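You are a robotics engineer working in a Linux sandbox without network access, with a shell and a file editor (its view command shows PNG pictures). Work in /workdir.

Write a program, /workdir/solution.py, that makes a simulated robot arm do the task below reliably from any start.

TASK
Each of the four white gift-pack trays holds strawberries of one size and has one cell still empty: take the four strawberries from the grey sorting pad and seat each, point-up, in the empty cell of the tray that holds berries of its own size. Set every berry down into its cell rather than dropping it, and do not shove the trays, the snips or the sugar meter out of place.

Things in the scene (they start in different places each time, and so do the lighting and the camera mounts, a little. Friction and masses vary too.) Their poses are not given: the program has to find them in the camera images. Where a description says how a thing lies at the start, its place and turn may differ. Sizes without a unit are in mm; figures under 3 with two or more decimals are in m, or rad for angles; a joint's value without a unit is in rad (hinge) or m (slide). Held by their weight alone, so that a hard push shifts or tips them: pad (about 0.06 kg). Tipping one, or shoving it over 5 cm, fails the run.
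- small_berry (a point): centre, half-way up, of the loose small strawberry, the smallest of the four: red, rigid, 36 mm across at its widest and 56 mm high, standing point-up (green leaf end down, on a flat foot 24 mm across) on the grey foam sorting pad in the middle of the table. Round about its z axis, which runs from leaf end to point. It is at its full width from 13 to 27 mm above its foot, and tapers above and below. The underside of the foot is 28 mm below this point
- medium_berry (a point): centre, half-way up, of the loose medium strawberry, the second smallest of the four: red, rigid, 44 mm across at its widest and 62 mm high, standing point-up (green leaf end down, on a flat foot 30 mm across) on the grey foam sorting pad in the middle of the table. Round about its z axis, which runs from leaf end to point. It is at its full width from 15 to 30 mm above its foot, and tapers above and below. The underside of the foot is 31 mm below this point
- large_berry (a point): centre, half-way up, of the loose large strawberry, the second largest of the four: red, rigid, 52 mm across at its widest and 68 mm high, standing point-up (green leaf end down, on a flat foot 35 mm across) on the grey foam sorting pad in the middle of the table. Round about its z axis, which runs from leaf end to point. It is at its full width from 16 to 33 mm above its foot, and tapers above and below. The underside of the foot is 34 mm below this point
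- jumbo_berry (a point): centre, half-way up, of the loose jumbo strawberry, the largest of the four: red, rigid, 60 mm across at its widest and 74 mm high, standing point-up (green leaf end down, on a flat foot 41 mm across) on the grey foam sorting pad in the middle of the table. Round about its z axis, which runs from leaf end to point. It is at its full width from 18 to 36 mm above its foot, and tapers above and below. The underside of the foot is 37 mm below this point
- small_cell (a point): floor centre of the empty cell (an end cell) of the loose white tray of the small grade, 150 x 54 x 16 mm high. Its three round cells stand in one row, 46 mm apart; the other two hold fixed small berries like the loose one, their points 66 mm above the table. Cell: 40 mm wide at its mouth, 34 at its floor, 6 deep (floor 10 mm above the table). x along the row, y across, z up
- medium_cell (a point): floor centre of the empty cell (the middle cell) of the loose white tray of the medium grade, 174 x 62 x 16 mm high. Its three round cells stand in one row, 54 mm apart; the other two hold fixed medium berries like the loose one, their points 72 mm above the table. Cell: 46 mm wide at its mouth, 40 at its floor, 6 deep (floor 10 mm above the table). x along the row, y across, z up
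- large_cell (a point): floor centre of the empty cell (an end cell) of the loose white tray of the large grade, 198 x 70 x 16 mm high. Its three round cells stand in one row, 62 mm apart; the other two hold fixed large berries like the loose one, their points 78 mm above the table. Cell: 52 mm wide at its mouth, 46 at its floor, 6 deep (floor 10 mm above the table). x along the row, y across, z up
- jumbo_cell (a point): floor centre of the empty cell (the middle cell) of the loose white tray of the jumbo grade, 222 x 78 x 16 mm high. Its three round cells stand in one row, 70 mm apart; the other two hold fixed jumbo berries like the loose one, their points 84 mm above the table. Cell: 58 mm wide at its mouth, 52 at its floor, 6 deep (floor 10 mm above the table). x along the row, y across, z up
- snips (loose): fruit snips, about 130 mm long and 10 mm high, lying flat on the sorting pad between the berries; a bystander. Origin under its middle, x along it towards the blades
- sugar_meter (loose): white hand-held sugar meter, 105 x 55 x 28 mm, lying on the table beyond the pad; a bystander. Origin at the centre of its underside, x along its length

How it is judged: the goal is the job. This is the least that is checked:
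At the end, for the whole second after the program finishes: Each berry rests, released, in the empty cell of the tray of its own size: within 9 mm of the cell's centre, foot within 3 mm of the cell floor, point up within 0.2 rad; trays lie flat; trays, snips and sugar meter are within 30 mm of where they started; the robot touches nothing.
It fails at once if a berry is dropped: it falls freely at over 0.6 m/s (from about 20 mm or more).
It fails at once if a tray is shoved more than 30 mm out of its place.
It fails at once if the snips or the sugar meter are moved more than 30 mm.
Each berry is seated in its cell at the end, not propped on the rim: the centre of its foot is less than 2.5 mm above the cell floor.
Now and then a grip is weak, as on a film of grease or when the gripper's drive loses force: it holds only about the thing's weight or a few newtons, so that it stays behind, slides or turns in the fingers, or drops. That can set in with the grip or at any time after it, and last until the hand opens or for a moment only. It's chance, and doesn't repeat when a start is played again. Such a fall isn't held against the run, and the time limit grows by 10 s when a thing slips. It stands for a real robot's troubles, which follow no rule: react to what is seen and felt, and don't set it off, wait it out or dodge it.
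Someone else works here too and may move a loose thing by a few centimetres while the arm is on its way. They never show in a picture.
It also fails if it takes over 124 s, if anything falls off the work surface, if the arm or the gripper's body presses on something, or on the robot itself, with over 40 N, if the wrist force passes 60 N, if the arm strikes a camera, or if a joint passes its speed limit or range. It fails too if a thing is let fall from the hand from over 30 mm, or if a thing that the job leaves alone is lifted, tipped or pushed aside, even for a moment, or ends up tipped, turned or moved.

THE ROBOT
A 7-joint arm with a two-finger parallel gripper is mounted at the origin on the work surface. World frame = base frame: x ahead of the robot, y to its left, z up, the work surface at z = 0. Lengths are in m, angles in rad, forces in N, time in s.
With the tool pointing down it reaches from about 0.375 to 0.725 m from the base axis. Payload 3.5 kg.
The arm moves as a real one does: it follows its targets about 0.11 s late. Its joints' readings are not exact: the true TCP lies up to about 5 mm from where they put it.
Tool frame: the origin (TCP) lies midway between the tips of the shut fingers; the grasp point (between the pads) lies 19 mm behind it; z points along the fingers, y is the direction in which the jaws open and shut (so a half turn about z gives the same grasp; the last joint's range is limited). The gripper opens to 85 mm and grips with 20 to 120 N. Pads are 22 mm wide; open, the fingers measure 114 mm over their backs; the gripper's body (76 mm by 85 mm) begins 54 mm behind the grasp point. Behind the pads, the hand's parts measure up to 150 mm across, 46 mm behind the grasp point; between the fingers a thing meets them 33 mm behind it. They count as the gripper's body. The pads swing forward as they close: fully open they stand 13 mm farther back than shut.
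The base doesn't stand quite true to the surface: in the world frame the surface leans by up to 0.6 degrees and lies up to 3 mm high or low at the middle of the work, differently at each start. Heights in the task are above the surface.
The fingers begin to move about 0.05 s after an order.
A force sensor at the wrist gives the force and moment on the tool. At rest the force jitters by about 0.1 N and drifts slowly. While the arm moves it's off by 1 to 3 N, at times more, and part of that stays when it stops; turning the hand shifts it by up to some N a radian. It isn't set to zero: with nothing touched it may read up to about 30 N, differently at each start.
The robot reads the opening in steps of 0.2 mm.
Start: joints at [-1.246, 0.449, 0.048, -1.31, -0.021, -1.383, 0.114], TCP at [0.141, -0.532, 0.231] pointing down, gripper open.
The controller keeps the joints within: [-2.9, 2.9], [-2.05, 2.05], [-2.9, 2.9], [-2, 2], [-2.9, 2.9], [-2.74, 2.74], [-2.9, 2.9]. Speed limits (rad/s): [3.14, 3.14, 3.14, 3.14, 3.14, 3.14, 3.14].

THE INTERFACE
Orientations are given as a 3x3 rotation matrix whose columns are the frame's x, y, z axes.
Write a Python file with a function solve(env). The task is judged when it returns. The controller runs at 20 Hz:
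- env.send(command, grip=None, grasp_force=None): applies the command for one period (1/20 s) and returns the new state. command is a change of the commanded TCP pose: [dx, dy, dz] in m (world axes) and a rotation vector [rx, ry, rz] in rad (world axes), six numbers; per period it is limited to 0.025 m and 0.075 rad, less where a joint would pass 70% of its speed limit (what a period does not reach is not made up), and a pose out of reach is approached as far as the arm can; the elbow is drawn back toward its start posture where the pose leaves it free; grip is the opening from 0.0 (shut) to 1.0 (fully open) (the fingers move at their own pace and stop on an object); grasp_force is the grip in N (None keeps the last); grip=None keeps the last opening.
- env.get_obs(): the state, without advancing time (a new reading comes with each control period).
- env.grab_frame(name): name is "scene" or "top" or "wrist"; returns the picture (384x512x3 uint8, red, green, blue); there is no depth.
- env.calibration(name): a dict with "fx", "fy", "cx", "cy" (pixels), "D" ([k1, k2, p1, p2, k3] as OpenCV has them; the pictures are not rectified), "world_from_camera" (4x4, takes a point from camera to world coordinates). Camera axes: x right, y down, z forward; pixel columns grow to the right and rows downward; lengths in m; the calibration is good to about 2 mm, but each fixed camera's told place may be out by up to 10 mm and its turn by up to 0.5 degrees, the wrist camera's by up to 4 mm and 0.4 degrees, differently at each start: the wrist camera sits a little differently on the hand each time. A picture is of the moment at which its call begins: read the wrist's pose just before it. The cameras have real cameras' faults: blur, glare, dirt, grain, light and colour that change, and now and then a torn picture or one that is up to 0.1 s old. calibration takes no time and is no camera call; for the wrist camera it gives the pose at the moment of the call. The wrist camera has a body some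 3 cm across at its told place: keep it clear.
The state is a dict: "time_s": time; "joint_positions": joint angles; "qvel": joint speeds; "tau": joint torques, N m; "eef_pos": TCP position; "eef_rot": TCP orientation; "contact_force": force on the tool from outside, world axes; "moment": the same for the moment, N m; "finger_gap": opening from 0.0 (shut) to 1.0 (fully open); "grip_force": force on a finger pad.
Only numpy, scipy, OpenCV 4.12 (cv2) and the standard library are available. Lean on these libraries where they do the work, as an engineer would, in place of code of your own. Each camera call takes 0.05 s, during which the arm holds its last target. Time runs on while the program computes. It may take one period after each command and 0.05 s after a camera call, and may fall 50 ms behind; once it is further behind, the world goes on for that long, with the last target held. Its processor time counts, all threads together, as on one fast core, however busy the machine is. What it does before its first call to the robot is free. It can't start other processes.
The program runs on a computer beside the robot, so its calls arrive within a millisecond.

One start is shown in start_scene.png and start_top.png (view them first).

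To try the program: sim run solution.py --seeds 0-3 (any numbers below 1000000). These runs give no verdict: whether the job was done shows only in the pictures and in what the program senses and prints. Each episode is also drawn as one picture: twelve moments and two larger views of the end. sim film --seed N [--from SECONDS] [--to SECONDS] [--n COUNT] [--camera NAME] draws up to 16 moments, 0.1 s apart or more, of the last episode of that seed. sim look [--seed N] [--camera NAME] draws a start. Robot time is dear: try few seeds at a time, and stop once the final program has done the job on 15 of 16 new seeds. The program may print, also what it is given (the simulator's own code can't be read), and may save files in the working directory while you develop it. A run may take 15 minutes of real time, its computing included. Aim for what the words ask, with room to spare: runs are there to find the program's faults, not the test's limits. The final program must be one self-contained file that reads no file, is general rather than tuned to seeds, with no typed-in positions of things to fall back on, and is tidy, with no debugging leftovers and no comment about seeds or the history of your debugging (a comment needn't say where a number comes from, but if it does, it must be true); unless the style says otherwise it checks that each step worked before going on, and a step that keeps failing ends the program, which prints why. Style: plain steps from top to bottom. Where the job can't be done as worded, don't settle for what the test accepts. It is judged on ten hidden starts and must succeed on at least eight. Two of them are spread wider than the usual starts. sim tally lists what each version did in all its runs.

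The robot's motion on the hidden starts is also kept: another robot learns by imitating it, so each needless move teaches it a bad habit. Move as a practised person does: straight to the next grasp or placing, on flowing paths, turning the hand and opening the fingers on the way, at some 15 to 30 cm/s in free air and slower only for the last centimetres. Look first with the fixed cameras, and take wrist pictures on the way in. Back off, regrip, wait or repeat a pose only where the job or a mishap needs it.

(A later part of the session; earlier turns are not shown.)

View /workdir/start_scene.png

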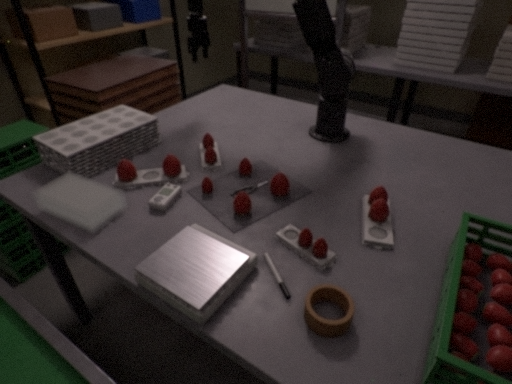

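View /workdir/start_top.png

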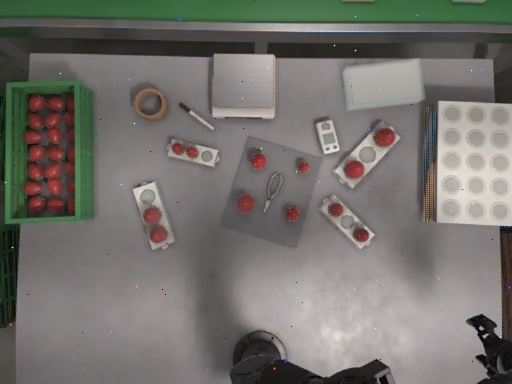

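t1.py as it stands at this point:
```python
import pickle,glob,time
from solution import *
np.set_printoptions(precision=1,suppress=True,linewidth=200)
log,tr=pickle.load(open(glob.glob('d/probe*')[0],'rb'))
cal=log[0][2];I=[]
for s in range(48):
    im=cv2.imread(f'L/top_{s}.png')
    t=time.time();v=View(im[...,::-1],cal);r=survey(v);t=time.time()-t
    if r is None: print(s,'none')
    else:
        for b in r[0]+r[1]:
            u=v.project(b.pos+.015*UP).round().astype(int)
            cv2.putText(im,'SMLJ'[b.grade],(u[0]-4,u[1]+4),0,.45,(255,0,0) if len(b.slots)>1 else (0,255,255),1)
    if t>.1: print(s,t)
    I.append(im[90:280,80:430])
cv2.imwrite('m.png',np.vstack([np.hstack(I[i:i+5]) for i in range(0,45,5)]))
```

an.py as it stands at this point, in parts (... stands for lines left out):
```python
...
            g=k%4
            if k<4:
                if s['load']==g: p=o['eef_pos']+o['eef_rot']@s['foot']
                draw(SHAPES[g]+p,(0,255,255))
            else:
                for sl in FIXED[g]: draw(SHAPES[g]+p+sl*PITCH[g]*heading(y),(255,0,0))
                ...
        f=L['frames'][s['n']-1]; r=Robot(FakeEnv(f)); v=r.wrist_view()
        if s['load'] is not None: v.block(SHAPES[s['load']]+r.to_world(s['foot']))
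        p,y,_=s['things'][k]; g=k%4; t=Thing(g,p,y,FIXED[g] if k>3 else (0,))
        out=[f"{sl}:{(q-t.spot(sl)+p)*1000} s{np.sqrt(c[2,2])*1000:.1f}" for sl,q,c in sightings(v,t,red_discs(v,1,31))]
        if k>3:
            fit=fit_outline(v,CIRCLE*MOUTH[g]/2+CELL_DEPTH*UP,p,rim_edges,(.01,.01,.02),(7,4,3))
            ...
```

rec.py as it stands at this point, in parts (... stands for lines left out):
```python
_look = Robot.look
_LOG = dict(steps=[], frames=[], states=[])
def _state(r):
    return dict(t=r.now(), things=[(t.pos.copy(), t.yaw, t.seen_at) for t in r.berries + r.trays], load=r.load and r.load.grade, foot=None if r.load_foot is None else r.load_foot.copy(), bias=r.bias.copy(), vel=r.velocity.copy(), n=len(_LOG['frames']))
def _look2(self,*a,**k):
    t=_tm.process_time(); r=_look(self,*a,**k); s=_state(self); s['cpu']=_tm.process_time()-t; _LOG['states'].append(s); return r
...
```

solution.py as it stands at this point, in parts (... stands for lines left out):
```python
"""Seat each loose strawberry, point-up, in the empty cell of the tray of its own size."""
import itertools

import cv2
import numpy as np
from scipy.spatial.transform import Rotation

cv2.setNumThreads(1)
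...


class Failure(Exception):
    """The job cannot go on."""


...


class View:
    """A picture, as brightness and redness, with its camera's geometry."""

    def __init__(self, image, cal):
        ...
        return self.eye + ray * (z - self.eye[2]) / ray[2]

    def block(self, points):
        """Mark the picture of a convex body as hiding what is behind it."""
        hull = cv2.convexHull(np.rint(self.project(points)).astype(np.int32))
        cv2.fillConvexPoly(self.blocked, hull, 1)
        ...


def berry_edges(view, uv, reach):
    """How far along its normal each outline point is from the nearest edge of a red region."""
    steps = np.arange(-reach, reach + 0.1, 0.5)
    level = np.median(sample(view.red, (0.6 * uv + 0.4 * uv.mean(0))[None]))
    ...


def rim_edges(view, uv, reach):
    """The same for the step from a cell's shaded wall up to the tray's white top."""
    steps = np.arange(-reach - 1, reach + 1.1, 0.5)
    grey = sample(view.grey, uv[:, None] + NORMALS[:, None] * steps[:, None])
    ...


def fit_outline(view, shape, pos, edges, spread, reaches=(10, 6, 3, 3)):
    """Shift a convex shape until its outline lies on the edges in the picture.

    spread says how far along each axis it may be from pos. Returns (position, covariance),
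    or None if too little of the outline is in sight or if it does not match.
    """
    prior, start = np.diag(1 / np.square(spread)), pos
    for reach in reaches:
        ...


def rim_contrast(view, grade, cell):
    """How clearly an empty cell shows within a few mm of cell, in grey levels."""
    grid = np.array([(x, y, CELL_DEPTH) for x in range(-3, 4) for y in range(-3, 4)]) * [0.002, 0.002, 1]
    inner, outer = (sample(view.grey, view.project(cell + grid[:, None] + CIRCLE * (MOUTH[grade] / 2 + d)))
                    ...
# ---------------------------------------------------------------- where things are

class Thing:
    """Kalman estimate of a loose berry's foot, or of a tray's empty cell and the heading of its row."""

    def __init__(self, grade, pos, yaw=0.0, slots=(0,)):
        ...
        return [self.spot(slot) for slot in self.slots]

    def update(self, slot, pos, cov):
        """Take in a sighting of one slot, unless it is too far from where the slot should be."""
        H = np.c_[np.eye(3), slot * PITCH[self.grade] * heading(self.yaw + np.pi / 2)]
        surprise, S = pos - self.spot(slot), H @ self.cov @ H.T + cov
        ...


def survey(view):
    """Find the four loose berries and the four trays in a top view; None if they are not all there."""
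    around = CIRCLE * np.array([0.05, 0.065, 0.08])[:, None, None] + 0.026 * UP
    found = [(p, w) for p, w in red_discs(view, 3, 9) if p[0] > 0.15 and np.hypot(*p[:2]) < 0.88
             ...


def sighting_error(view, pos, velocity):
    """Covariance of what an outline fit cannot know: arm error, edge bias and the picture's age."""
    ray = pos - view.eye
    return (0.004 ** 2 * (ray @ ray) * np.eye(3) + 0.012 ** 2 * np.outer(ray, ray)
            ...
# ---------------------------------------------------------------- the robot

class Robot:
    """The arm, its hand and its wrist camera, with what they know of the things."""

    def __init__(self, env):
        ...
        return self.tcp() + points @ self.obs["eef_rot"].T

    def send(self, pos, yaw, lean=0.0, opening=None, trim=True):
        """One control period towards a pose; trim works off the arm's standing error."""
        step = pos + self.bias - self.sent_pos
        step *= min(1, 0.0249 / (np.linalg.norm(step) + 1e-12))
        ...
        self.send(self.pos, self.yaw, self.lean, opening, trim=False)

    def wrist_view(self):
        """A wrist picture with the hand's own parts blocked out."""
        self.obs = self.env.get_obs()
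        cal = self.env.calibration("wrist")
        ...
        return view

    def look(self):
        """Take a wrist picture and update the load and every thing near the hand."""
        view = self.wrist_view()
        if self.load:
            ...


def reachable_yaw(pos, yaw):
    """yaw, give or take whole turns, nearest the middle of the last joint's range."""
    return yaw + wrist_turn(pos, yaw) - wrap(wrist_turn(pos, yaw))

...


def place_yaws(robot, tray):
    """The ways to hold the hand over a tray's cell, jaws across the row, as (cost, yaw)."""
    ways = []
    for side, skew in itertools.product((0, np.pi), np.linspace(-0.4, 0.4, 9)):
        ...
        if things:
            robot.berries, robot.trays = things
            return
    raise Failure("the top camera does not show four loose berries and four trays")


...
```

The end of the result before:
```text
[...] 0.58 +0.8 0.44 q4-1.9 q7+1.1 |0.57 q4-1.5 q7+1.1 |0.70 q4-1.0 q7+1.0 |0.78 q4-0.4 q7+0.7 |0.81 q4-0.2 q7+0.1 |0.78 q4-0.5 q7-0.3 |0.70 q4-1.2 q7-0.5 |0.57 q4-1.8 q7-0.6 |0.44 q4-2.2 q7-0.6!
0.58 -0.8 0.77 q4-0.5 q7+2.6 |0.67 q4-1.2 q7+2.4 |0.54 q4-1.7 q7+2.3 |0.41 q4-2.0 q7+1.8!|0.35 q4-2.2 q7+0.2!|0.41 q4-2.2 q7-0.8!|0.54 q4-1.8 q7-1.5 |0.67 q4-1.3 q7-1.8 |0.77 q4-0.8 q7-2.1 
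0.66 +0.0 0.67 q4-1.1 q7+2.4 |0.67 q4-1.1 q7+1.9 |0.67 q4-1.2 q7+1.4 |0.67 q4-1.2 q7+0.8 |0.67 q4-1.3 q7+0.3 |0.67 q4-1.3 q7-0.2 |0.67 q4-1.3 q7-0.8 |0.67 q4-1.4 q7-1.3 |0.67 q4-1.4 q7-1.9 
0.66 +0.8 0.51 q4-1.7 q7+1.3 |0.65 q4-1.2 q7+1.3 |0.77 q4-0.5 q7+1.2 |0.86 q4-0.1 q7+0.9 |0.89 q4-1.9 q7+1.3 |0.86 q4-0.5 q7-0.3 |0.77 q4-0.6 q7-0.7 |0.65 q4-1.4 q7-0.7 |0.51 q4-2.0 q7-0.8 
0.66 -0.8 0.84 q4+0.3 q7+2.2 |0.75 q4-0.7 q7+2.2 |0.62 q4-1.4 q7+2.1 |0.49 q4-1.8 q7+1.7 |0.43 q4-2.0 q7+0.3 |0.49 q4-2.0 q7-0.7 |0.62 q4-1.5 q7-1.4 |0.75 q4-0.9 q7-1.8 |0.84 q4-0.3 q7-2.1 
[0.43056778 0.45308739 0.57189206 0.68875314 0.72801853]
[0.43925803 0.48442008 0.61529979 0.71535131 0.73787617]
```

```bash
cd /workdir; cat > solution.py <<'E'
"""Seat each loose strawberry, point-up, in the empty cell of the tray of its own size.

The top camera gives the layout. On the way in, the wrist camera refines the place of each berry
and cell by fitting their known outlines, and each berry is set down by feel. A berry that slips
is gripped again; one that has toppled is first stood up. The steps are at the end of the file.
"""
import itertools

import cv2
import numpy as np
from scipy.spatial.transform import Rotation

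cv2.setNumThreads(1)

# The things, by grade (m).
NAMES = ["small", "medium", "large", "jumbo"]
WIDTH = np.array([0.036, 0.044, 0.052, 0.060])
HEIGHT = np.array([0.056, 0.062, 0.068, 0.074])
PITCH = np.array([0.046, 0.054, 0.062, 0.070])
RIM = np.array([0.036, 0.042, 0.048, 0.054])  # width of an empty cell as it shows in pictures
FIXED = [(1, 2), (-1, 1), (1, 2), (-1, 1)]  # a tray's own berries, in pitches from its empty cell
CELL_FLOOR, CELL_DEPTH, PAD_TOP = 0.010, 0.006, 0.004
# A berry's profile (share of its height, share of its greatest radius) and the middle of its widest band.
PROFILE = [(0, .68), (.1, .92), (.24, 1), (.36, 1), (.48, 1), (.6, .91), (.7, .77), (.8, .6), (.88, .43),
           (.95, .25), (1, .04)]
BELLY = 0.37 * HEIGHT

# The hand and its motion.
STROKE, GRIP_FORCE = 0.085, 35.0
GRIP_HEIGHT = np.array([0.017, 0.018, 0.019, 0.022])  # TCP above the foot of a standing berry
GRIP_DEPTH = np.array([0.005, 0.008, 0.011, 0.013])  # TCP beyond the axis of a lying berry
TRAVEL_HEIGHT = 0.122  # of the lowest point of the hand or its load
SPEED, CLIMB, TURN = 0.29, 0.22, 1.3  # peak m/s across, peak m/s up or down, peak rad/s
SHOULDER, HAND_LENGTH = np.array([0.0, 0.0, 0.25]), 0.32
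UP = np.array([0.0, 0.0, 1.0])


class Failure(Exception):
    """The job cannot go on."""


# ---------------------------------------------------------------- geometry

def unit(v):
    return v / np.linalg.norm(v)


def flat_distance(a, b):
    return np.linalg.norm((a - b)[..., :2], axis=-1)


def heading(yaw, rise=0.0):
    return np.array([np.cos(yaw) * np.cos(rise), np.sin(yaw) * np.cos(rise), np.sin(rise)])


def azimuth(v):
    return np.arctan2(v[1], v[0])


def ease(u):
    u = min(max(u, 0.0), 1.0)
    return u * u * (3 - 2 * u)


def hand_rotation(yaw, lean=0.0):
    """Tool pointing down, its x axis (the camera's side) along yaw, then leant over to that side."""
    return np.c_[heading(yaw, -lean), heading(yaw - np.pi / 2), -heading(yaw, np.pi / 2 - lean)]


def hand_parts(gap):
    """Boxes (x, y and z limits in the tool frame) around the palm and the fingers."""
    half, tip = gap / 2, -0.013 * (gap / STROKE) ** 2.7
    parts = [[(-0.038, 0.038), (-0.043, 0.043), (-0.09, -0.073)]]
    for side in (-1, 1):
        parts += [[(-0.011, 0.011), (side * half, side * (half + 0.012)), (tip - 0.04, tip)],
                  [(-0.018, 0.018), (side * half, side * (half + 0.032)), (tip - 0.06, tip - 0.036)],
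                  [(-0.02, 0.02), (side * 0.6 * half, side * 0.075), (-0.085, -0.065)]]
    return np.sort(parts)


CIRCLE = np.array([heading(a) for a in np.arange(48) * np.pi / 24])
NORMALS = CIRCLE[:, :2]
SHAPES = [np.vstack([CIRCLE * r * w / 2 + UP * z * h for z, r in PROFILE]) for w, h in zip(WIDTH, HEIGHT)]


def berry_shape(grade, axis):
    """Points on the skin of a berry, relative to its foot."""
    return SHAPES[grade] @ hand_rotation(azimuth(axis), np.arccos(min(axis[2], 1)) + np.pi).T


# ---------------------------------------------------------------- pictures

def sample(image, uv):
    uv = uv.astype(np.float32)
    return cv2.remap(image, uv[..., 0], uv[..., 1], cv2.INTER_LINEAR, borderMode=cv2.BORDER_REPLICATE)


class View:
    """A picture, as brightness and redness, with its camera's geometry."""

    def __init__(self, image, cal):
        self.K = np.array([[cal["fx"], 0, cal["cx"]], [0, cal["fy"], cal["cy"]], [0, 0, 1]])
        self.D = np.array(cal["D"], float)
        pose = np.array(cal["world_from_camera"])
        self.R, self.eye = pose[:3, :3], pose[:3, 3]
        r, g, b = cv2.split(cv2.GaussianBlur(image.astype(np.float32), (0, 0), 0.7))
        self.grey = (r + g + b) / 3
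        r, b = (c - g - np.median((c - g)[::8, ::8]) for c in (r, b))
        self.red = np.minimum(r + b, 1.5 * r - b)  # low for grey, orange and purple
        self.blocked = np.ones(self.red.shape, np.uint8)
        self.blocked[3:-3, 3:-3] = 0

    def project(self, points):
        c = (points - self.eye) @ self.R
        xy = c[..., :2] / np.maximum(c[..., 2:], 0.01)
        r2 = np.minimum((xy ** 2).sum(-1, keepdims=True), 2.0)
        return xy * (1 + self.D[0] * r2 + self.D[1] * r2 ** 2) * np.diag(self.K)[:2] + self.K[:2, 2]

    def on_plane(self, uv, z):
        xy = cv2.undistortPoints(np.array(uv, float).reshape(1, 1, 2), self.K, self.D)[0, 0]
        ray = self.R @ np.r_[xy, 1]
        return self.eye + ray * (z - self.eye[2]) / ray[2]

    def block(self, points):
        """Mark the picture of a convex body as hiding what is behind it."""
        hull = cv2.convexHull(np.rint(self.project(points)).astype(np.int32))
        cv2.fillConvexPoly(self.blocked, hull, 1)
        cv2.polylines(self.blocked, [hull], True, 1, 5)

    def shows(self, uv):
        return sample(self.blocked, uv.reshape(1, -1, 2))[0] == 0


def red_discs(view, zoom=1, window=31):
    """The round red things in a picture, as (centre, width) if they are berries on the table."""
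    red = cv2.morphologyEx(view.red, cv2.MORPH_CLOSE, np.ones((3, 3)))
    level = cv2.dilate(cv2.blur(red, (5, 5)), np.ones((window, window)))
    mask = np.uint8(cv2.resize(red - np.maximum(0.25 * level, 18), None, fx=zoom, fy=zoom) > 0)
    mask &= cv2.resize(np.uint8(level > 35), None, fx=zoom, fy=zoom)
    contours, _ = cv2.findContours(mask, cv2.RETR_EXTERNAL, cv2.CHAIN_APPROX_SIMPLE)
    cv2.drawContours(mask, contours, -1, 1, cv2.FILLED)
    depth = cv2.distanceTransform(mask, cv2.DIST_L2, 5) / zoom
    smooth = cv2.GaussianBlur(depth, (0, 0), zoom)
    rows, cols = np.nonzero((smooth == cv2.dilate(smooth, np.ones((5, 5)))) & (depth > 3.5))
    discs, found = [], []
    for k in np.argsort(-depth[rows, cols]):
        uv, radius = (np.array([cols[k], rows[k]]) + 0.5) / zoom - 0.5, depth[rows[k], cols[k]]
        if all(np.linalg.norm(uv - c) > 1.1 * r for c, r in discs):
            discs.append((uv, radius))
            centre = view.on_plane(uv, 0.033)
            width = 2 * radius * ((centre - view.eye) @ view.R[:, 2]) / view.K[0, 0]
            if 0.022 < width < 0.08 and view.shows(uv)[0]:
                found.append((centre, width))
    return found


def table_discs(view):
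    """The same for a top view, without the berries in the green crate or beyond the work area."""
    around = CIRCLE * np.array([0.05, 0.065, 0.08])[:, None, None]
    return [(p, w) for p, w in red_discs(view, 3, 9) if p[0] > 0 and 0.2 < np.hypot(*p[:2]) < 0.88
            and np.mean(np.abs(sample(view.red, view.project(p + around))) > 30) < 0.4]


def berry_edges(view, uv, reach):
    """How far along its normal each outline point is from the nearest edge of a red region."""
    steps = np.arange(-reach, reach + 0.1, 0.5)
    level = np.median(sample(view.red, (0.6 * uv + 0.4 * uv.mean(0))[None]))
    red = sample(view.red, uv[:, None] + NORMALS[:, None] * steps[:, None])
    ground = np.clip(np.median(red[:, -1]), -25, 10)
    over = red - ground - 0.2 * max(level - ground, 35)
    inner, outer = over[:, :-1], over[:, 1:]
    crossing = np.where((inner > 0) & (outer <= 0), steps[:-1] + 0.5 * inner / np.maximum(inner - outer, 1e-6), 99)
    offset = crossing[np.arange(len(uv)), np.abs(crossing).argmin(1)]
    return offset, (offset < 99) & (level > 25)


def rim_edges(view, uv, reach):
    """The same for the step from a cell's shaded wall up to the tray's white top."""
    steps = np.arange(-reach - 1, reach + 1.1, 0.5)
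    grey = sample(view.grey, uv[:, None] + NORMALS[:, None] * steps[:, None])
    rise = grey[:, 4:] - grey[:, :-4]
    best = rise.argmax(1)
    return steps[2:-2][best], (rise.max(1) > 3) & (best > 0) & (best < rise.shape[1] - 1)


def fit_outline(view, shape, pos, edges, spread, reaches=(10, 6, 4, 4)):
    """Shift a convex shape until its outline lies on the edges in the picture.

    spread says how far along each axis it may be from pos. Returns (position, covariance, misfit
    in pixels), or None if too little of the outline is in sight or if it does not match.
    """
    prior, start = np.diag(1 / np.square(spread)), pos
    for reach in reaches:
        points = shape + pos
        points = points[(view.project(points) @ NORMALS.T).argmax(0)]
        uv = view.project(points)
        offset, found = edges(view, uv, reach)
        seen = view.shows(uv)
        found &= seen
        if found.sum() < 12:
            return None
        miss = offset = np.where(found, offset, 0)
        J = ((view.project(points + 1e-4 * np.eye(3)[:, None]) - uv) * NORMALS).sum(-1).T / 1e-4
        for _ in range(3):
            weighted = J.T * (found / (1 + (3 * miss / reach) ** 2)) / 2.0 ** 2
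            cov = np.linalg.inv(weighted @ J + prior)
            shift = cov @ (weighted @ offset + prior @ (start - pos))
            miss = offset - J @ shift
        pos = pos + shift
    miss = np.where(found, np.minimum(np.abs(miss), 3), 3)[seen]
    return (pos, cov, miss.mean()) if (miss < 1.3).sum() >= max(14, 0.6 * len(miss)) else None


def fit_any_way_up(view, grade, centre):
    """The foot and axis of a berry that may have toppled, or None if nothing at centre fits."""
    def attempt(axis):
        fit = fit_outline(view, berry_shape(grade, axis), centre - BELLY[grade] * axis, berry_edges, (0.01, 0.01, 0.01))
        return (fit[2], fit[0], axis) if fit else (np.inf, None, axis)

    def best(axes):
        return min(map(attempt, axes), key=lambda result: result[0])

    standing, lying = attempt(UP), best(CIRCLE[::3])
    for step in (0.2, 0.1, 0.05):
        lying = best([heading(azimuth(lying[2]) + turn) for turn in (-step, 0, step)])
    misfit, foot, axis = min(standing, lying, key=lambda result: result[0])
    return (foot, axis) if misfit < np.inf and -0.018 < (foot + BELLY[grade] * axis)[2] - WIDTH[grade] / 2 < 0.035 else None


def rim_contrast(view, grade, cell):
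    """How clearly an empty cell shows within a few mm of cell, in grey levels."""
    grid = np.array([(0.002 * x, 0.002 * y, CELL_DEPTH) for x in range(-3, 4) for y in range(-3, 4)])
    inner, outer = (sample(view.grey, view.project(cell + grid[:, None] + CIRCLE * (RIM[grade] / 2 + d)))
                    for d in (-0.001, 0.005))
    return np.percentile(outer - inner, 30, axis=1).max()


# ---------------------------------------------------------------- where things are

class Thing:
    """Kalman estimate of a loose berry's foot, or of a tray's empty cell and the heading of its row."""

    def __init__(self, grade, pos, yaw=0.0, slots=(0,)):
        self.grade, self.slots = grade, slots
        self.pos, self.yaw, self.axis = np.array(pos, float), yaw, UP
        self.seen_at, self.filled_at, self.lost = -np.inf, np.inf, False
        self.contrast = [0.0, 0.0]  # of a cell's rim at this end of the tray and at the other
        self.doubt(0.012, 0.004)

    def doubt(self, across, height):
        self.cov = np.diag(np.square([across, across, height, 10 * across]))
        self.strays = 0

    def spot(self, slot):
        return self.pos + slot * PITCH[self.grade] * heading(self.yaw)

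    def bellies(self):
        return np.array([self.spot(slot) + BELLY[self.grade] * self.axis for slot in self.slots])

    def update(self, slot, pos, cov):
        """Take in a sighting of one slot, unless it is too far from where the slot should be."""
        H = np.c_[np.eye(3), slot * PITCH[self.grade] * heading(self.yaw + np.pi / 2)]
        surprise, S = pos - self.spot(slot), H @ self.cov @ H.T + cov
        if surprise @ np.linalg.solve(S, surprise) > 14:
            return False
        gain = self.cov @ H.T @ np.linalg.inv(S)
        change = gain @ surprise
        self.pos, self.yaw = self.pos + change[:3], self.yaw + change[3]
        self.cov = self.cov - gain @ H @ self.cov
        return True


def survey(view):
    """Find the four loose berries and the four trays in a top view; None if they are not all there."""
    discs = table_discs(view)
    if not 12 <= len(discs) <= 20:
        return None
    places, widths = np.array([p for p, _ in discs]), np.array([w for _, w in discs])
    misfit = ((widths[:, None] - WIDTH) / 0.003) ** 2
    options = []
    for grade, (near, far) in enumerate(FIXED):
        pairs = []
        for i, j in itertools.permutations(range(len(discs)), 2):
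            row = places[j] - places[i]
            miss = np.linalg.norm(row) - (far - near) * PITCH[grade]
            if abs(miss) < 0.012 and (near > 0 or i < j):
                cell = (places[i] + places[j]) / 2 - (near + far) / 2 * PITCH[grade] * unit(row)
                tray = Thing(grade, [*cell[:2], CELL_FLOOR], azimuth(row), FIXED[grade])
                tray.contrast = [rim_contrast(view, grade, tray.spot(slot)) for slot in (0, near + far)]
                pairs.append(((miss / 0.002) ** 2 + misfit[[i, j], grade].sum() - tray.contrast[0], {i, j}, tray))
        options.append(sorted(pairs, key=lambda pair: pair[0])[:3])
    best, best_cost = None, np.inf
    for choice in itertools.product(*options):
        spare = set(range(len(discs))).difference(*(pair[1] for pair in choice))
        for loose in itertools.combinations(spare, 4) if len(spare) == len(discs) - 8 else []:
            loose = sorted(loose, key=lambda k: widths[k])
            scatter = flat_distance(places[loose], places[loose].mean(0)).max()
            cost = sum(pair[0] for pair in choice) + misfit[loose, range(4)].sum() + (scatter / 0.04) ** 2
            if cost < best_cost and scatter < 0.22:
                berries = [Thing(grade, [*places[k, :2], PAD_TOP]) for grade, k in enumerate(loose)]
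                best, best_cost = (berries, [pair[2] for pair in choice]), cost
    return best


def sightings(view, thing, discs, others):
    """Fit the berries of a thing in a wrist view, minding the others; returns [(slot, foot, covariance)]."""
    grade, bellies = thing.grade, thing.bellies()
    near = [[np.r_[p[:2], belly[2]] for p, w in discs if abs(w - WIDTH[grade]) < 0.006
             and flat_distance(p, belly) < 0.07 and flat_distance(p, others).min() > 0.02] for belly in bellies]
    matches = [m for m in itertools.product(*near)
               if len(m) == 1 or flat_distance(m[1] - m[0], bellies[1] - bellies[0]) < 0.4 * PITCH[grade]]
    if matches:
        starts = min(matches, key=lambda m: np.linalg.norm(m - bellies))
    else:
        limit = 0.45 * flat_distance(bellies[0], bellies[-1])
        starts = [next((p for p in ps if flat_distance(p, belly) < limit), belly) for ps, belly in zip(near, bellies)]
    shape = berry_shape(grade, thing.axis)
    fits = [fit_outline(view, shape, start - BELLY[grade] * thing.axis, berry_edges, (0.02, 0.02, 0.012))
            for start in starts]
    return [(slot, *fit[:2]) for slot, fit in zip(thing.slots, fits) if fit and abs(fit[0][2] - thing.pos[2]) < 0.018]


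def sighting_error(view, pos, velocity, size_error):
    """Covariance of what an outline fit cannot know: arm error, edge bias and the picture's age."""
    ray = pos - view.eye
    return (0.004 ** 2 * (ray @ ray) * np.eye(3) + size_error ** 2 * np.outer(ray, ray)
            + 0.025 ** 2 * np.outer(velocity, velocity))


def track_berries(view, thing, discs, others, velocity):
    """Refine a thing's place from its berries, following it if it was moved. True if they were seen."""
    thing.cov = thing.cov + np.diag(np.square([0.0004, 0.0004, 0.0002, 0.002]))
    size_error = 0.015 if len(thing.slots) == 1 else 0.04
    seen = [(slot, pos, cov + sighting_error(view, pos, velocity, size_error))
            for slot, pos, cov in sightings(view, thing, discs, others)]
    if any([thing.update(*s) for s in seen]):
        thing.strays = 0
        return True
    thing.strays += bool(seen)
    jump = max([flat_distance(pos, thing.spot(slot)) for slot, pos, _ in seen], default=0)
    if thing.strays >= 2 or jump > 0.015 + 0.12 * np.linalg.norm(velocity[:2]):
        thing.doubt(0.03, 0.003)
        return any([thing.update(*s) for s in seen])
    return False


def track_cell(view, tray, velocity):
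    """Refine a tray's place from the rim of its empty cell. True if that was seen."""
    rim = CIRCLE * RIM[tray.grade] / 2 + CELL_DEPTH * UP
    fit = fit_outline(view, rim, tray.pos, rim_edges, (0.01, 0.01, 0.005), (7, 4, 3))
    return bool(fit) and tray.update(0, fit[0], fit[1] + sighting_error(view, fit[0], velocity, 0.04))


# ---------------------------------------------------------------- the robot

class Robot:
    """The arm, its hand and its wrist camera, with what they know of the things."""

    def __init__(self, env):
        self.env, self.obs = env, env.get_obs()
        self.pos, self.angles = self.tcp(), np.array([azimuth(self.obs["eef_rot"][:, 0]), 0.0])  # yaw, lean
        self.sent_pos, self.sent_rot = self.tcp(), np.array(self.obs["eef_rot"])
        self.trail = [(self.now() - 1, self.pos)]
        self.bias, self.velocity = np.zeros(3), np.zeros(3)
        self.forces = [self.obs["contact_force"][2]]
        self.berries, self.trays = [], []
        self.load = self.load_foot = self.load_axis = None  # the berry in the hand and its pose in the tool frame
        self.slipped = False

    def now(self):
        return self.obs["time_s"]

    def tcp(self):
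        return np.array(self.obs["eef_pos"])

    def gap(self):
        return self.obs["finger_gap"] * STROKE

    def push(self):
        """How much the upward force on the hand has just risen."""
        return self.forces[-1] - np.median(self.forces)

    def to_world(self, points):
        return self.tcp() + points @ self.obs["eef_rot"].T

    def others(self, thing):
        """The centres of all berries on the table but those of thing."""
        return np.vstack([t.bellies() for t in self.berries + self.trays
                          if t is not thing and t is not self.load and not t.lost])

    def send(self, pos, angles, opening=None, trim=True):
        """One control period towards a pose; trim works off the arm's standing error."""
        step = pos + self.bias - self.sent_pos
        step *= min(1, 0.0249 / (np.linalg.norm(step) + 1e-12))
        turn = Rotation.from_matrix(hand_rotation(*angles) @ self.sent_rot.T).as_rotvec()
        turn *= min(1, 0.0749 / (np.linalg.norm(turn) + 1e-12))
        grip = None if opening is None else min(opening / STROKE, 1.0)
        before, then = self.tcp(), self.now()
        self.obs = self.env.send(np.r_[step, turn], grip=grip, grasp_force=GRIP_FORCE)
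        self.sent_pos, self.sent_rot = self.sent_pos + step, Rotation.from_rotvec(turn).as_matrix() @ self.sent_rot
        self.pos, self.angles = pos, angles
        self.velocity = (self.tcp() - before) / (self.now() - then)
        self.forces = self.forces[-10:] + [self.obs["contact_force"][2]]
        self.trail = self.trail[-6:] + [(self.now(), pos)]
        if self.load and self.obs["grip_force"] < 0.4 * GRIP_FORCE:
            self.slipped = True
        if trim:
            times, path = zip(*self.trail)
            due = np.array([np.interp(self.now() - 0.1, times, axis) for axis in np.transpose(path)])
            pace = np.ptp(path, axis=0) / 0.008
            self.bias += 0.2 * np.clip(due - self.tcp(), -0.005, 0.005) / (1 + pace ** 2)

    def hold(self, opening=None):
        self.send(self.pos, self.angles, opening, trim=False)

    def top_view(self):
        frames = [self.env.grab_frame("top") for _ in range(3)]
        return View(np.median(frames, axis=0), self.env.calibration("top"))

    def wrist_view(self):
        """A wrist picture with the hand's own parts blocked out."""
        self.obs = self.env.get_obs()
        cal = self.env.calibration("wrist")
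        view = View(self.env.grab_frame("wrist"), cal)
        for part in hand_parts(self.gap()):
            view.block(self.to_world(np.array(list(itertools.product(*part)))))
        return view

    def look(self):
        """Take a wrist picture and update the load and every thing near the hand."""
        view = self.wrist_view()
        if self.load:
            shape = berry_shape(self.load.grade, self.obs["eef_rot"] @ self.load_axis)
            foot = self.to_world(self.load_foot)
            fit = fit_outline(view, shape, foot, berry_edges, (0.002, 0.002, 0.01 if self.slipped else 0.0003))
            if fit:
                self.load_foot += 0.6 * (fit[0] - foot) @ self.obs["eef_rot"]
            view.block(shape + self.to_world(self.load_foot))
        discs = red_discs(view)
        for thing in self.berries + self.trays:
            if thing is self.load or thing.lost or self.now() > thing.filled_at + 1.2:
                continue
            if flat_distance(thing.pos, view.eye) < 0.25:
                seen = track_berries(view, thing, discs, self.others(thing), self.velocity)
                if thing in self.trays and self.now() < thing.filled_at and track_cell(view, thing, self.velocity):
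                    seen, thing.contrast[0] = True, np.inf
                if seen:
                    thing.seen_at = self.now()

    def move(self, goal, top=TRAVEL_HEIGHT, opening=None, watch=lambda closing_in: True):
        """Arch over to goal() -> (TCP position, (yaw, lean)) by way of TCP height top, looking on the way.

        The path bends to follow the goal. Returns False as soon as watch does, or if the hand comes
        down on something.
        """
        start, first = self.pos, self.angles
        end, last = (np.array(part) for part in goal())
        distance, angle = flat_distance(start, end), np.abs(last - first) @ [1, 1.5]
        across = max(1.5 * distance / SPEED, 1.5 * angle / TURN, 2.2 * np.sqrt(distance), 0.1)
        up, down = (max(1.5 * abs(top - z) / CLIMB, 2.2 * np.sqrt(abs(top - z)), 0.1) for z in (start[2], end[2]))
        if start[2] > top:
            up = max(up, 0.8 * across)
        down *= 1.25
        leave = 0.5 * up if start[2] < top - 0.04 else 0.0
        sink = max(leave + across - 0.5 * min(down, across), up)
        total = max(sink + down - 0.05, leave + across)

        def pose(t):
            s = ease((t - leave) / across)
            z = start[2] + (top - start[2]) * ease(t / up) + (end[2] - top) * ease((t - sink) / down)
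            yaw, lean = first[0] + s * (last[0] - first[0]), first[1] * (1 - s) ** 2 + last[1] * s ** 2
            return np.r_[(start + s * (end - start))[:2], z], np.array([yaw, lean])

        t = 0.0
        while t < total:
            # A picture takes a period of its own, which the two steps before it make up for.
            (p0, a0), (p1, a1) = pose(t), pose(t + 0.15)
            looking = np.linalg.norm(p1 - p0) < 0.15 * 0.23 and np.linalg.norm(a1 - a0) < 0.15 * 0.9
            for _ in range(2):
                t += 0.075 if looking else 0.05
                wanted, wanted_angles = goal()
                closing_in = t > sink and self.pos[2] < top - 0.015
                if closing_in and flat_distance(wanted, end) > 0.009:
                    return self.move(goal, max(top, TRAVEL_HEIGHT), opening, watch)
                end += np.clip(0.6 * (wanted - end), -0.006, 0.006)
                last += np.clip(0.5 * (wanted_angles - last), -0.02, 0.02)
                self.send(*pose(t), opening=opening if t > leave else None)
                if not watch(closing_in) or closing_in and self.push() > 8:
                    self.pos = np.r_[self.pos[:2], self.tcp()[2]]
                    return False
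            if looking and t < total:
                self.look()
        return True

    def go_to(self, pos, angles, opening=None):
        """A move to a fixed pose in free air."""
        self.move(lambda: (pos, angles), max(pos[2], TRAVEL_HEIGHT), opening)

    def close_on(self, berry):
        """Shut the fingers; True if they then hold something as wide as the berry, and firmly."""
        for _ in range(20):
            gap = self.gap()
            self.hold(0.0)
            if gap - self.gap() < 0.0015 and (self.obs["grip_force"] > 0 or self.gap() < 0.02):
                break
        if not -0.0055 < self.gap() - WIDTH[berry.grade] < 0.003 or self.obs["grip_force"] < 0.4 * GRIP_FORCE:
            return False
        self.load, self.slipped = berry, False
        self.load_foot, self.load_axis = np.array([berry.pos - self.tcp(), berry.axis]) @ self.obs["eef_rot"]
        return True

    def holding(self):
        return self.gap() > WIDTH[self.load.grade] - 0.012

    def lower(self, floor):
        """Creep down until something bears the load, or the TCP is at height floor. True if it was felt."""
        while self.push() < 3.5 and self.tcp()[2] > floor and self.pos[2] > floor - 0.006:
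            self.send(self.pos - 0.001 * UP, self.angles, trim=False)
        self.pos = np.r_[self.pos[:2], self.tcp()[2]]
        return self.push() >= 3.5

    def let_go(self):
        """Open the fingers clear of the load and note where it was left."""
        berry, self.load = self.load, None
        berry.pos, berry.axis = self.to_world(self.load_foot), self.obs["eef_rot"] @ self.load_axis
        berry.axis = UP if berry.axis[2] > 0.7 else berry.axis
        berry.doubt(0.004, 0.002)
        berry.seen_at = -np.inf
        for _ in range(10):
            self.hold(WIDTH[berry.grade] + 0.018)
            if self.gap() > WIDTH[berry.grade] + 0.006:
                break


# ---------------------------------------------------------------- choosing grasps

def jaw_opening(grade):
    return min(WIDTH[grade] + 0.026, STROKE)


def wrist_yaw(pos, yaw):
    """yaw, give or take whole turns, nearest the middle of the last joint's range."""
    return azimuth(pos) + (yaw - azimuth(pos) + np.pi - 0.2) % (2 * np.pi) - np.pi + 0.2


def reachable(pos, angles):
    """Whether the last joint, and with a leaning hand the elbow too, stay well within range."""
    turn = abs(angles[0] - azimuth(pos) - 0.2)
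    stretch = np.linalg.norm(pos - HAND_LENGTH * hand_rotation(*angles)[:, 2] - SHOULDER)
    return turn < 2.65 if angles[1] == 0 else turn < 2.3 and 0.53 < stretch < 0.75


def obstacles(robot, berry):
    """Spheres (x, y, z, radius) filling the other berries and the trays."""
    spheres = []
    for thing in robot.berries + robot.trays:
        grade = thing.grade
        if thing is not berry:
            spheres += [[*(belly + up * HEIGHT[grade] * thing.axis), radius * WIDTH[grade]]
                        for belly in thing.bellies() for up, radius in ((0, 0.5), (0.33, 0.36))]
        if thing in robot.trays:
            half = PITCH[grade] / 2
            spheres += [[*(thing.spot(slot) + side * half * heading(thing.yaw + np.pi / 2) - 0.012 * UP), 0.01]
                        for slot in min(*thing.slots, 0) + np.arange(-0.5, 2.6, 0.25) for side in (-1, 0, 1)]
    return np.array(spheres)


def crowding(spheres, grade, pos, angles):
    """A penalty for the open hand coming within 2 cm of an obstacle: 1 at 14 mm, 11 when touching."""
    body_and_camera = [[(-0.04, 0.04), (-0.045, 0.045), (-0.3, -0.073)], [(0.04, 0.092), (-0.032, 0.004), (-0.18, -0.125)]]
    boxes = np.r_[hand_parts(jaw_opening(grade)), body_and_camera]
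    centres = ((spheres[:, :3] - pos) @ hand_rotation(*angles))[:, None]
    room = np.linalg.norm(centres - np.clip(centres, boxes[..., 0], boxes[..., 1]), axis=-1) - spheres[:, 3:]
    return (max(0.02 - room.min(), 0) / 0.006) ** 2


def grasp_point(berry, angles):
    """Where the TCP goes to grip a berry by its widest band."""
    if berry.axis is UP:
        return berry.pos + GRIP_HEIGHT[berry.grade] * UP
    return berry.bellies()[0] + GRIP_DEPTH[berry.grade] * hand_rotation(*angles)[:, 2]


def place_yaws(robot, tray):
    """The ways to hold the hand over a tray's cell, jaws across the row, as (cost, yaw)."""
    spheres, pos = obstacles(robot, robot.berries[tray.grade]), tray.pos + GRIP_HEIGHT[tray.grade] * UP
    ways = []
    for side, skew in itertools.product((0, np.pi), np.linspace(-0.4, 0.4, 5)):
        yaw = wrist_yaw(pos, tray.yaw + side + skew)
        if reachable(pos, (yaw, 0)):
            blind = side > 0 and min(tray.slots) > 0  # the tray's berries are hidden behind the hand
            ways.append((crowding(spheres, tray.grade, pos, (yaw, 0)) + 12 * skew ** 2 + 1.5 * blind, yaw))
    return ways


def plan_grasp(robot, berry):
    """The yaws for picking and placing a standing berry with most room and least turning: (cost, pick, place)."""
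    spheres, pos = obstacles(robot, berry), grasp_point(berry, None)
    picks = [(crowding(spheres, berry.grade, pos, (yaw, 0)), yaw) for yaw in azimuth(pos) + np.arange(-2.4, 2.8, 0.15)]
    places = place_yaws(robot, robot.trays[berry.grade])
    return min((c1 + c2 + 0.5 * (pick - robot.angles[0]) ** 2 + 0.5 * (place - pick) ** 2, pick, place)
               for c1, pick in picks for c2, place in places)


def free_spots(robot, berry, pad):
    """Points on the bare table at middle reach, nearest to the berry first."""
    taken = obstacles(robot, berry)[:, :3]
    spots = [0.53 * heading(a) for a in np.arange(-1.5, 1.51, 0.05)]
    spots = [s for s in spots if flat_distance(s, taken).min() > 0.1 and flat_distance(s, pad) > 0.27]
    return sorted(spots, key=lambda s: flat_distance(s, berry.pos))


# ---------------------------------------------------------------- the steps

def look_over_table(robot):
    for _ in range(4):
        things = survey(robot.top_view())
        if things:
            robot.berries, robot.trays = things
            return
    raise Failure("the top camera does not show four loose berries and four trays")


def pick(robot, berry, angles):
    """Come down astride a berry and grip it. True if it is held."""
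    def in_sight(closing_in):
        berry.lost = closing_in and robot.now() - berry.seen_at > 0.7
        return not berry.lost

    target = grasp_point(berry, angles)
    if np.linalg.norm(target - robot.pos) < 0.008 and np.allclose(angles, robot.angles):
        arrived = robot.move(lambda: (target, angles), target[2])
    else:
        arrived = robot.move(lambda: (grasp_point(berry, angles), angles), opening=jaw_opening(berry.grade), watch=in_sight)
    if (arrived or np.linalg.norm(target - robot.pos) < 0.008) and robot.close_on(berry):
        return True
    print(f"No firm hold of the {NAMES[berry.grade]} berry.")
    reopen(robot, berry)
    return False


def reopen(robot, berry):
    """After a grip that came to nothing, open the fingers and see whether the berry is still between them."""
    for _ in range(14):
        robot.hold(jaw_opening(berry.grade))
        if robot.gap() > jaw_opening(berry.grade) - 0.006:
            break
    robot.look()
    berry.lost = berry.seen_at < robot.now()


def carry(robot, goal, tray=None):
    """Take the load to just above where goal() would set it down. False if it is no longer in the hand."""
    berry, origin = robot.load, robot.pos

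    def above():
        pos, angles = goal()
        return pos + (0.005 if tray and not robot.slipped else 0.01) * UP, angles

    def left_behind():
        return robot.slipped and np.linalg.norm(robot.tcp() - origin) < 0.025

    def going_well(closing_in):
        unsure = tray and closing_in and robot.pos[2] > top - 0.035 and not cell_confirmed(robot, tray)
        return robot.holding() and not left_behind() and not unsure

    top = TRAVEL_HEIGHT + 0.012
    if robot.move(above, top, watch=going_well):
        return True
    if left_behind() or flat_distance(robot.tcp(), origin) < 0.008 and robot.slipped:
        print(f"The grip on the {NAMES[berry.grade]} berry is weak: taking it again.")
        robot.move(lambda: (origin, robot.angles), robot.pos[2], None if robot.holding() else jaw_opening(berry.grade))
        robot.load = None
        reopen(robot, berry)
        return False
    if not robot.holding():
        print(f"The {NAMES[berry.grade]} berry slipped out of the hand.")
        berry.pos, berry.lost, robot.load = robot.tcp() * [1, 1, 0], True, None
        return False
    return True


def cell_confirmed(robot, tray):
    """Whether the tray was seen just now, and it is clear which of its ends is the empty one."""
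    return robot.now() - tray.seen_at < 0.6 and (min(tray.slots) < 0 or tray.contrast[0] > tray.contrast[1] + 6)


def look_at_tray(robot, tray):
    """Hold the camera where it sees the whole tray beside the load, and find it and its empty cell anew."""
    print(f"Taking a closer look at the {NAMES[tray.grade]} tray.")
    middle = tray.spot(np.mean([0, *tray.slots]))
    robot.go_to(np.r_[(middle - 0.075 * heading(robot.angles[0]))[:2], 0.22], robot.angles)
    tray.doubt(0.02, 0.003)
    for _ in range(3):
        robot.look()
    if min(tray.slots) > 0:
        view = robot.wrist_view()
        here, there = (min(c, 6) + rim_contrast(view, tray.grade, tray.spot(s)) for c, s in zip(tray.contrast, (0, 3)))
        if there > here:
            tray.pos, tray.yaw = tray.spot(3), tray.yaw + np.pi
            tray.doubt(0.003, 0.003)
        tray.contrast[0] = np.inf


def place(robot, tray, yaw):
    """Carry the load to the tray's empty cell and set it down there. True if it was let go in the cell."""
    berry = robot.load
    tray.pos[2] = 0.5 * (tray.pos[2] + berry.pos[2] + CELL_FLOOR - berry.stands_on)
    for _ in range(4):
        skew = yaw - tray.yaw

        def in_cell():
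            return tray.pos - hand_rotation(tray.yaw + skew) @ robot.load_foot, (tray.yaw + skew, 0.0)

        if not carry(robot, in_cell, tray):
            return False
        if np.linalg.norm(in_cell()[0] - robot.pos) < 0.02:
            robot.lower(in_cell()[0][2] - 0.007)
            print("set down", NAMES[berry.grade], (robot.to_world(robot.load_foot) - tray.pos) * 1000, robot.load_foot * 1000, berry.pos[2] * 1000, tray.pos[2] * 1000, np.array(robot.forces[-4:]))
            robot.let_go()
            berry.filled_at = tray.filled_at = robot.now()
            return True
        look_at_tray(robot, tray)
        yaw = min(place_yaws(robot, tray), key=lambda way: way[0] + 0.5 * (way[1] - robot.angles[0]) ** 2)[1]
    raise Failure(f"cannot get to the empty cell of the {NAMES[tray.grade]} tray")


def unknown_discs(robot, berry, discs):
    """Of the discs in a picture, those in reach that are none of the known berries, likeliest first."""
    if not discs:
        return []
    known, places = robot.others(berry), np.array([p for p, _ in discs])
    offsets = [(places[flat_distance(places, k).argmin()] - k) * [1, 1, 0] for k in known]
    offsets = [o for o in offsets if np.linalg.norm(o) < 0.025]
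    shift = np.median(offsets, axis=0) if len(offsets) > 2 else 0
    unknown = [(p - shift, w) for p, w in discs if flat_distance(p - shift, known).min() > 0.025 and np.hypot(*p[:2]) < 0.76]
    return [p for p, _ in sorted(unknown, key=lambda d: abs(d[1] - WIDTH[berry.grade]) + 0.03 * flat_distance(d[0], berry.pos))]


def find(robot, berry):
    """Search for a berry that is not where it should be, and see how it has come to rest."""
    opening, last = jaw_opening(berry.grade), None
    robot.go_to(np.r_[robot.pos[:2], 0.16], (robot.angles[0], 0.0), opening)
    for _ in range(16):
        view = robot.wrist_view()
        near = unknown_discs(robot, berry, red_discs(view))
        guesses = near or unknown_discs(robot, berry, table_discs(robot.top_view()))
        if not guesses:  # the arm may be hiding it from the top camera
            side = azimuth(berry.pos) + (0.7 if azimuth(robot.pos) <= azimuth(berry.pos) else -0.7)
            robot.go_to(0.5 * heading(side) + 0.2 * UP, (side, 0.0), opening)
        elif not near or flat_distance(guesses[0], robot.pos + 0.03 * heading(robot.angles[0])) > 0.07:
            over = guesses[0] * np.clip(np.hypot(*guesses[0][:2]), 0.45, 0.7) / np.hypot(*guesses[0][:2])
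            yaw = np.clip(robot.angles[0], azimuth(over) - 2.2, azimuth(over) + 2.2)
            robot.go_to(np.r_[over[:2], 0.14], (yaw, 0.0), opening)
        else:
            pose = fit_any_way_up(view, berry.grade, near[0])
            if pose and last and np.linalg.norm(pose[0] - last[0]) < 0.004:
                berry.pos, berry.axis = pose
                berry.doubt(0.004, 0.004)
                berry.lost, berry.seen_at, berry.stands_on = False, robot.now(), None
                return
            last = pose
            for _ in range(3):
                robot.hold()
    raise Failure(f"cannot find the {NAMES[berry.grade]} berry at rest within reach")


def stand_up(robot, berry, pad):
    """Grip a lying berry with a leaning hand and stand it on the bare table, leaning the other way.

    Where there is no room to lean, take it from straight above and lay it down where there is.
    """
    spheres, grade, ways = obstacles(robot, berry), berry.grade, []
    for side, lean in itertools.product((1, -1), (0.8, 0.65, 0.0)):
        angles = (wrist_yaw(berry.pos, azimuth(side * berry.axis)), side * lean)
        pos = grasp_point(berry, angles)
        if reachable(pos, angles):
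            cost = crowding(spheres, grade, pos, angles) + 0.2 * abs(angles[0] - robot.angles[0])
            ways.append((cost + (0.8 - lean if lean else 4), side, angles))
    _, side, angles = min(ways)
    final_lean = angles[1] - side * np.pi / 2 if angles[1] else 0.0
    ends = [(spot, (wrist_yaw(spot, azimuth(spot) + turn), final_lean))
            for spot in free_spots(robot, berry, pad) for turn in (-np.pi / 2, np.pi / 2)]
    ends = [(spot, end) for spot, end in ends if crowding(spheres, grade, spot + 0.02 * UP, end) < 0.5]
    if not ends:
        raise Failure(f"there is no room to stand the {NAMES[grade]} berry up")
    spot, end = min(ends, key=lambda e: flat_distance(e[0], berry.pos) + 0.1 * abs(e[1][0] - angles[0]))
    table = np.mean([tray.pos[2] for tray in robot.trays]) - CELL_FLOOR

    def on_table():
        return spot + (table if final_lean else table + WIDTH[grade] / 2) * UP - hand_rotation(*end) @ robot.load_foot, end

    if pick(robot, berry, angles) and carry(robot, on_table):
        robot.lower(on_table()[0][2] - 0.009)
        robot.let_go()
        berry.lost = True


def seated(berry, tray):
    return not berry.lost and berry.axis is UP and berry.seen_at > 0 and flat_distance(berry.pos, tray.pos) < 0.006


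def seat(robot, berry, tray, pad):
    """Bring one berry into its cell, starting over after any mishap."""
    for _ in range(7):
        if berry.lost:
            find(robot, berry)
            if seated(berry, tray):
                berry.filled_at = tray.filled_at = robot.now()
                return
        if berry.axis is not UP:
            print(f"The {NAMES[berry.grade]} berry is lying on its side.")
            stand_up(robot, berry, pad)
            continue
        _, pick_yaw, place_yaw = plan_grasp(robot, berry)
        if np.linalg.norm(grasp_point(berry, None) - robot.pos) < 0.008:
            pick_yaw = robot.angles[0]
        if pick(robot, berry, (pick_yaw, 0.0)) and place(robot, tray, place_yaw):
            return
    raise Failure(f"seven tries have not got the {NAMES[berry.grade]} berry into its cell")


def solve(env):
    robot = Robot(env)
    try:
        look_over_table(robot)
        pad = np.mean([berry.pos for berry in robot.berries], axis=0)
        todo = list(robot.berries)
        for _ in range(3):
            while todo:
                berry = min(todo, key=lambda b: plan_grasp(robot, b)[0] + 10 * flat_distance(b.pos, robot.pos))
                seat(robot, berry, robot.trays[berry.grade], pad)
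                todo.remove(berry)
            robot.go_to(np.r_[robot.pos[:2], TRAVEL_HEIGHT], robot.angles)
            todo = [berry for berry, tray in zip(robot.berries, robot.trays) if not seated(berry, tray)]
            print([(b.pos - t.pos) * 1000 for b, t in zip(robot.berries, robot.trays)])
            if not todo:
                print("All four berries are seated.")
                return
            for berry in todo:
                print(f"The {NAMES[berry.grade]} berry was not seen seated in its cell.")
                berry.lost, berry.filled_at, robot.trays[berry.grade].filled_at = True, np.inf, np.inf
        raise Failure("a berry does not stay seated in its cell")
    except Failure as why:
        print(f"Stopped: {why}.")
E
python3 - <<'E'
import re
s=open('solution.py').read()
s=s.replace("""    tray.pos[2] = 0.5 * (tray.pos[2] + berry.pos[2] + CELL_FLOOR - berry.stands_on)
""","""    if berry.on_pad:  # the height it was picked from tells that of the cell better than pictures do
        tray.pos[2] = berry.pos[2] - PAD_TOP + CELL_FLOOR
        tray.cov[2, :] = tray.cov[:, 2] = 0
        tray.cov[2, 2] = 0.0015 ** 2
""")
s=s.replace("berry.lost, berry.seen_at, berry.stands_on = False, robot.now(), None","berry.lost, berry.on_pad, berry.seen_at = False, False, robot.now()")
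s=s.replace("self.seen_at, self.filled_at, self.lost = -np.inf, np.inf, False","self.seen_at, self.filled_at = -np.inf, np.inf\n        self.lost, self.on_pad = False, len(slots) == 1")
open('solution.py','w').write(s)
s=open('an.py').read()
s=s.replace("MOUTH","RIM").replace("red_discs(v,1,31))","red_discs(v),np.zeros((1,3)))").replace("draw(SHAPES[g]+p,(0,255,255))","draw(berry_shape(g,s['axes'][g] if 'axes' in s else UP)+p,(0,255,255))")
open('an.py','w').write(s)
s=open('rec.py').read()
s=s.replace("return dict(t=r.now(),","return dict(t=r.now(), axes=[r.obs['eef_rot']@r.load_axis if b is r.load else b.axis for b in r.berries],")
open('rec.py','w').write(s)
E
python3 -c "
from an import *
print(berry_shape(0,UP)[-1]*1000,berry_shape(0,heading(1.))[-1]*1000,hand_rotation(.3,.5)-Rotation.from_euler('ZYX',[.3,.5,np.pi]).as_matrix())
L=load('215315949');meas(L,1,2.5,4.4);print();meas(L,5,5.5,8.5);print();meas(L,2,8,9.8)"; python3 t1.py
```

```text
[-0.7  0.1 56. ] [30.2 47.2  0.7] [[ 0.  0. -0.]
 [ 0. -0.  0.]
 [-0. -0. -0.]]
2.98 z125 [10.8 22.1  0.2] [468.2  87.4   3.7] 0:[467.7  83.4   8.5] s3.3
3.13 z125 [ 7.8 12.1  0.3] [470.4  93.6   4.4] 0:[471.2  94.    8.7] s3.0
3.28 z125 [ 7.  11.1  0.1] [469.   89.2   5. ] 0:[468.   83.    8.7] s3.4
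3.43 z125 [ 6.  13.7  0. ] [468.5  87.7   5.7] 0:[468.2  82.8  10.2] s2.8
3.58 z123 [ 4.2  7.7 -2.8] [468.1  86.1   6. ] 0:[468.8  82.8  10.9] s2.7
3.73 z110 [ 3.6  4.1 -9.1] [467.7  85.    6.3] 0:[468.4  83.3  10.1] s2.4
3.88 z89 [  2.1   1.5 -13.3] [467.4  84.6   6.2] 0:[467.5  84.    7.4] s2.1
4.03 z63 [ -1.1  -0.5 -13.9] [467.2  84.5   6.1] 0:[467.5  84.    6.2] s2.5
4.18 z41 [ -0.3  -0.5 -11.3] [467.1  84.5   5.9] 0:[467.   84.4   4.4] s3.9

6.28 z133 [  9.2 -25.2  -0.1] [ 594.  -241.2    1.4] -1:[ 596.6 -246.7    3.8] s2.8 1:[ 594.8 -238.7    7.1] s3.0 rim [ 596.4 -239.4    9.5]
6.43 z129 [ -3.6 -18.1   0.4] [ 590.6 -233.8    2.6] -1:[ 591.5 -236.6    5.7] s2.6 1:[ 589.4 -229.7    5.1] s7.3 rim [ 591.7 -231.8   10.4]
6.58 z133 [ 2.5 -3.8  2. ] [ 590.2 -233.5    2.9] -1:[ 591.5 -234.8    5.2] s2.8 1:[ 588.3 -231.2    4.9] s10.1 rim [ 591.7 -231.8   10.3]
6.73 z132 [ -0.5 -14.9  -1.2] [ 590.  -233.5    2.2] -1:[ 591.  -233.9    7.1] s2.7 rim [ 591.4 -231.9   10.2]
6.88 z121 [ 1.  -5.9 -8.3] [ 589.7 -233.2    2.1] -1:[ 590.9 -233.6    7.4] s2.5 rim [ 591.3 -231.9   10.1]
7.03 z100 [  1.9   0.2 -12.7] [ 589.4 -232.8    2.2] -1:[ 590.8 -233.2    7.4] s2.2 rim [ 591.4 -231.8   10.6]
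7.18 z74 [ -2.1  -0.1 -13.8] [ 589.2 -232.6    2. ] -1:[ 589.9 -233.2    0.5] s1.8 rim [ 591.1 -231.8    7.8]
7.33 z50 [ -0.8  -0.2 -12.2] [ 589.2 -232.6    1.8] -1:[ 590.  -233.1    0.4] s1.4 rim [ 590.1 -231.7    3. ]
7.88 z24 [-0.2 -0.6  0.1] [ 589.8 -232.8    2.3] -1:[ 591.1 -232.9    5.6] s1.0 rim [ 594.9 -233.3   17.8]
8.03 z36 [-1.1 -0.4 11.6] [ 590.2 -232.9    2.5] -1:[ 591.3 -232.9    5.6] s1.1
8.18 z65 [ 1.4 -0.7 16.9] [ 590.4 -233.     2.5] -1:[ 591.3 -233.1    6.6] s1.6
8.33 z97 [ 0.6  6.6 15.6] [ 590.5 -233.1    2.5] -1:[ 591.1 -233.4    5.4] s2.1

8.03 z36 [-1.1 -0.4 11.6] [590.5 -27.6   4.6]
8.18 z65 [ 1.4 -0.7 16.9] [590.5 -27.6   4.6]
8.33 z97 [ 0.6  6.6 15.6] [590.2 -27.4   4.5] 0:[589.7 -27.5   4.8] s1.7
9.08 z109 [  0.5  21.5 -11. ] [590.2 -27.6   4.5] 0:[590.8 -28.5   6.6] s2.0
9.23 z85 [  1.    5.4 -13.5] [590.3 -28.    4.6] 0:[590.8 -28.2   6.4] s2.1
9.38 z60 [ -1.6  -1.5 -13.6] [590.3 -28.2   4.7] 0:[590.8 -28.1   5.5] s2.5
9.53 z38 [ -0.8  -1.5 -10.2] [590.2 -28.4   4.6] 0:[590.3 -28.6   4.2] s3.2
```

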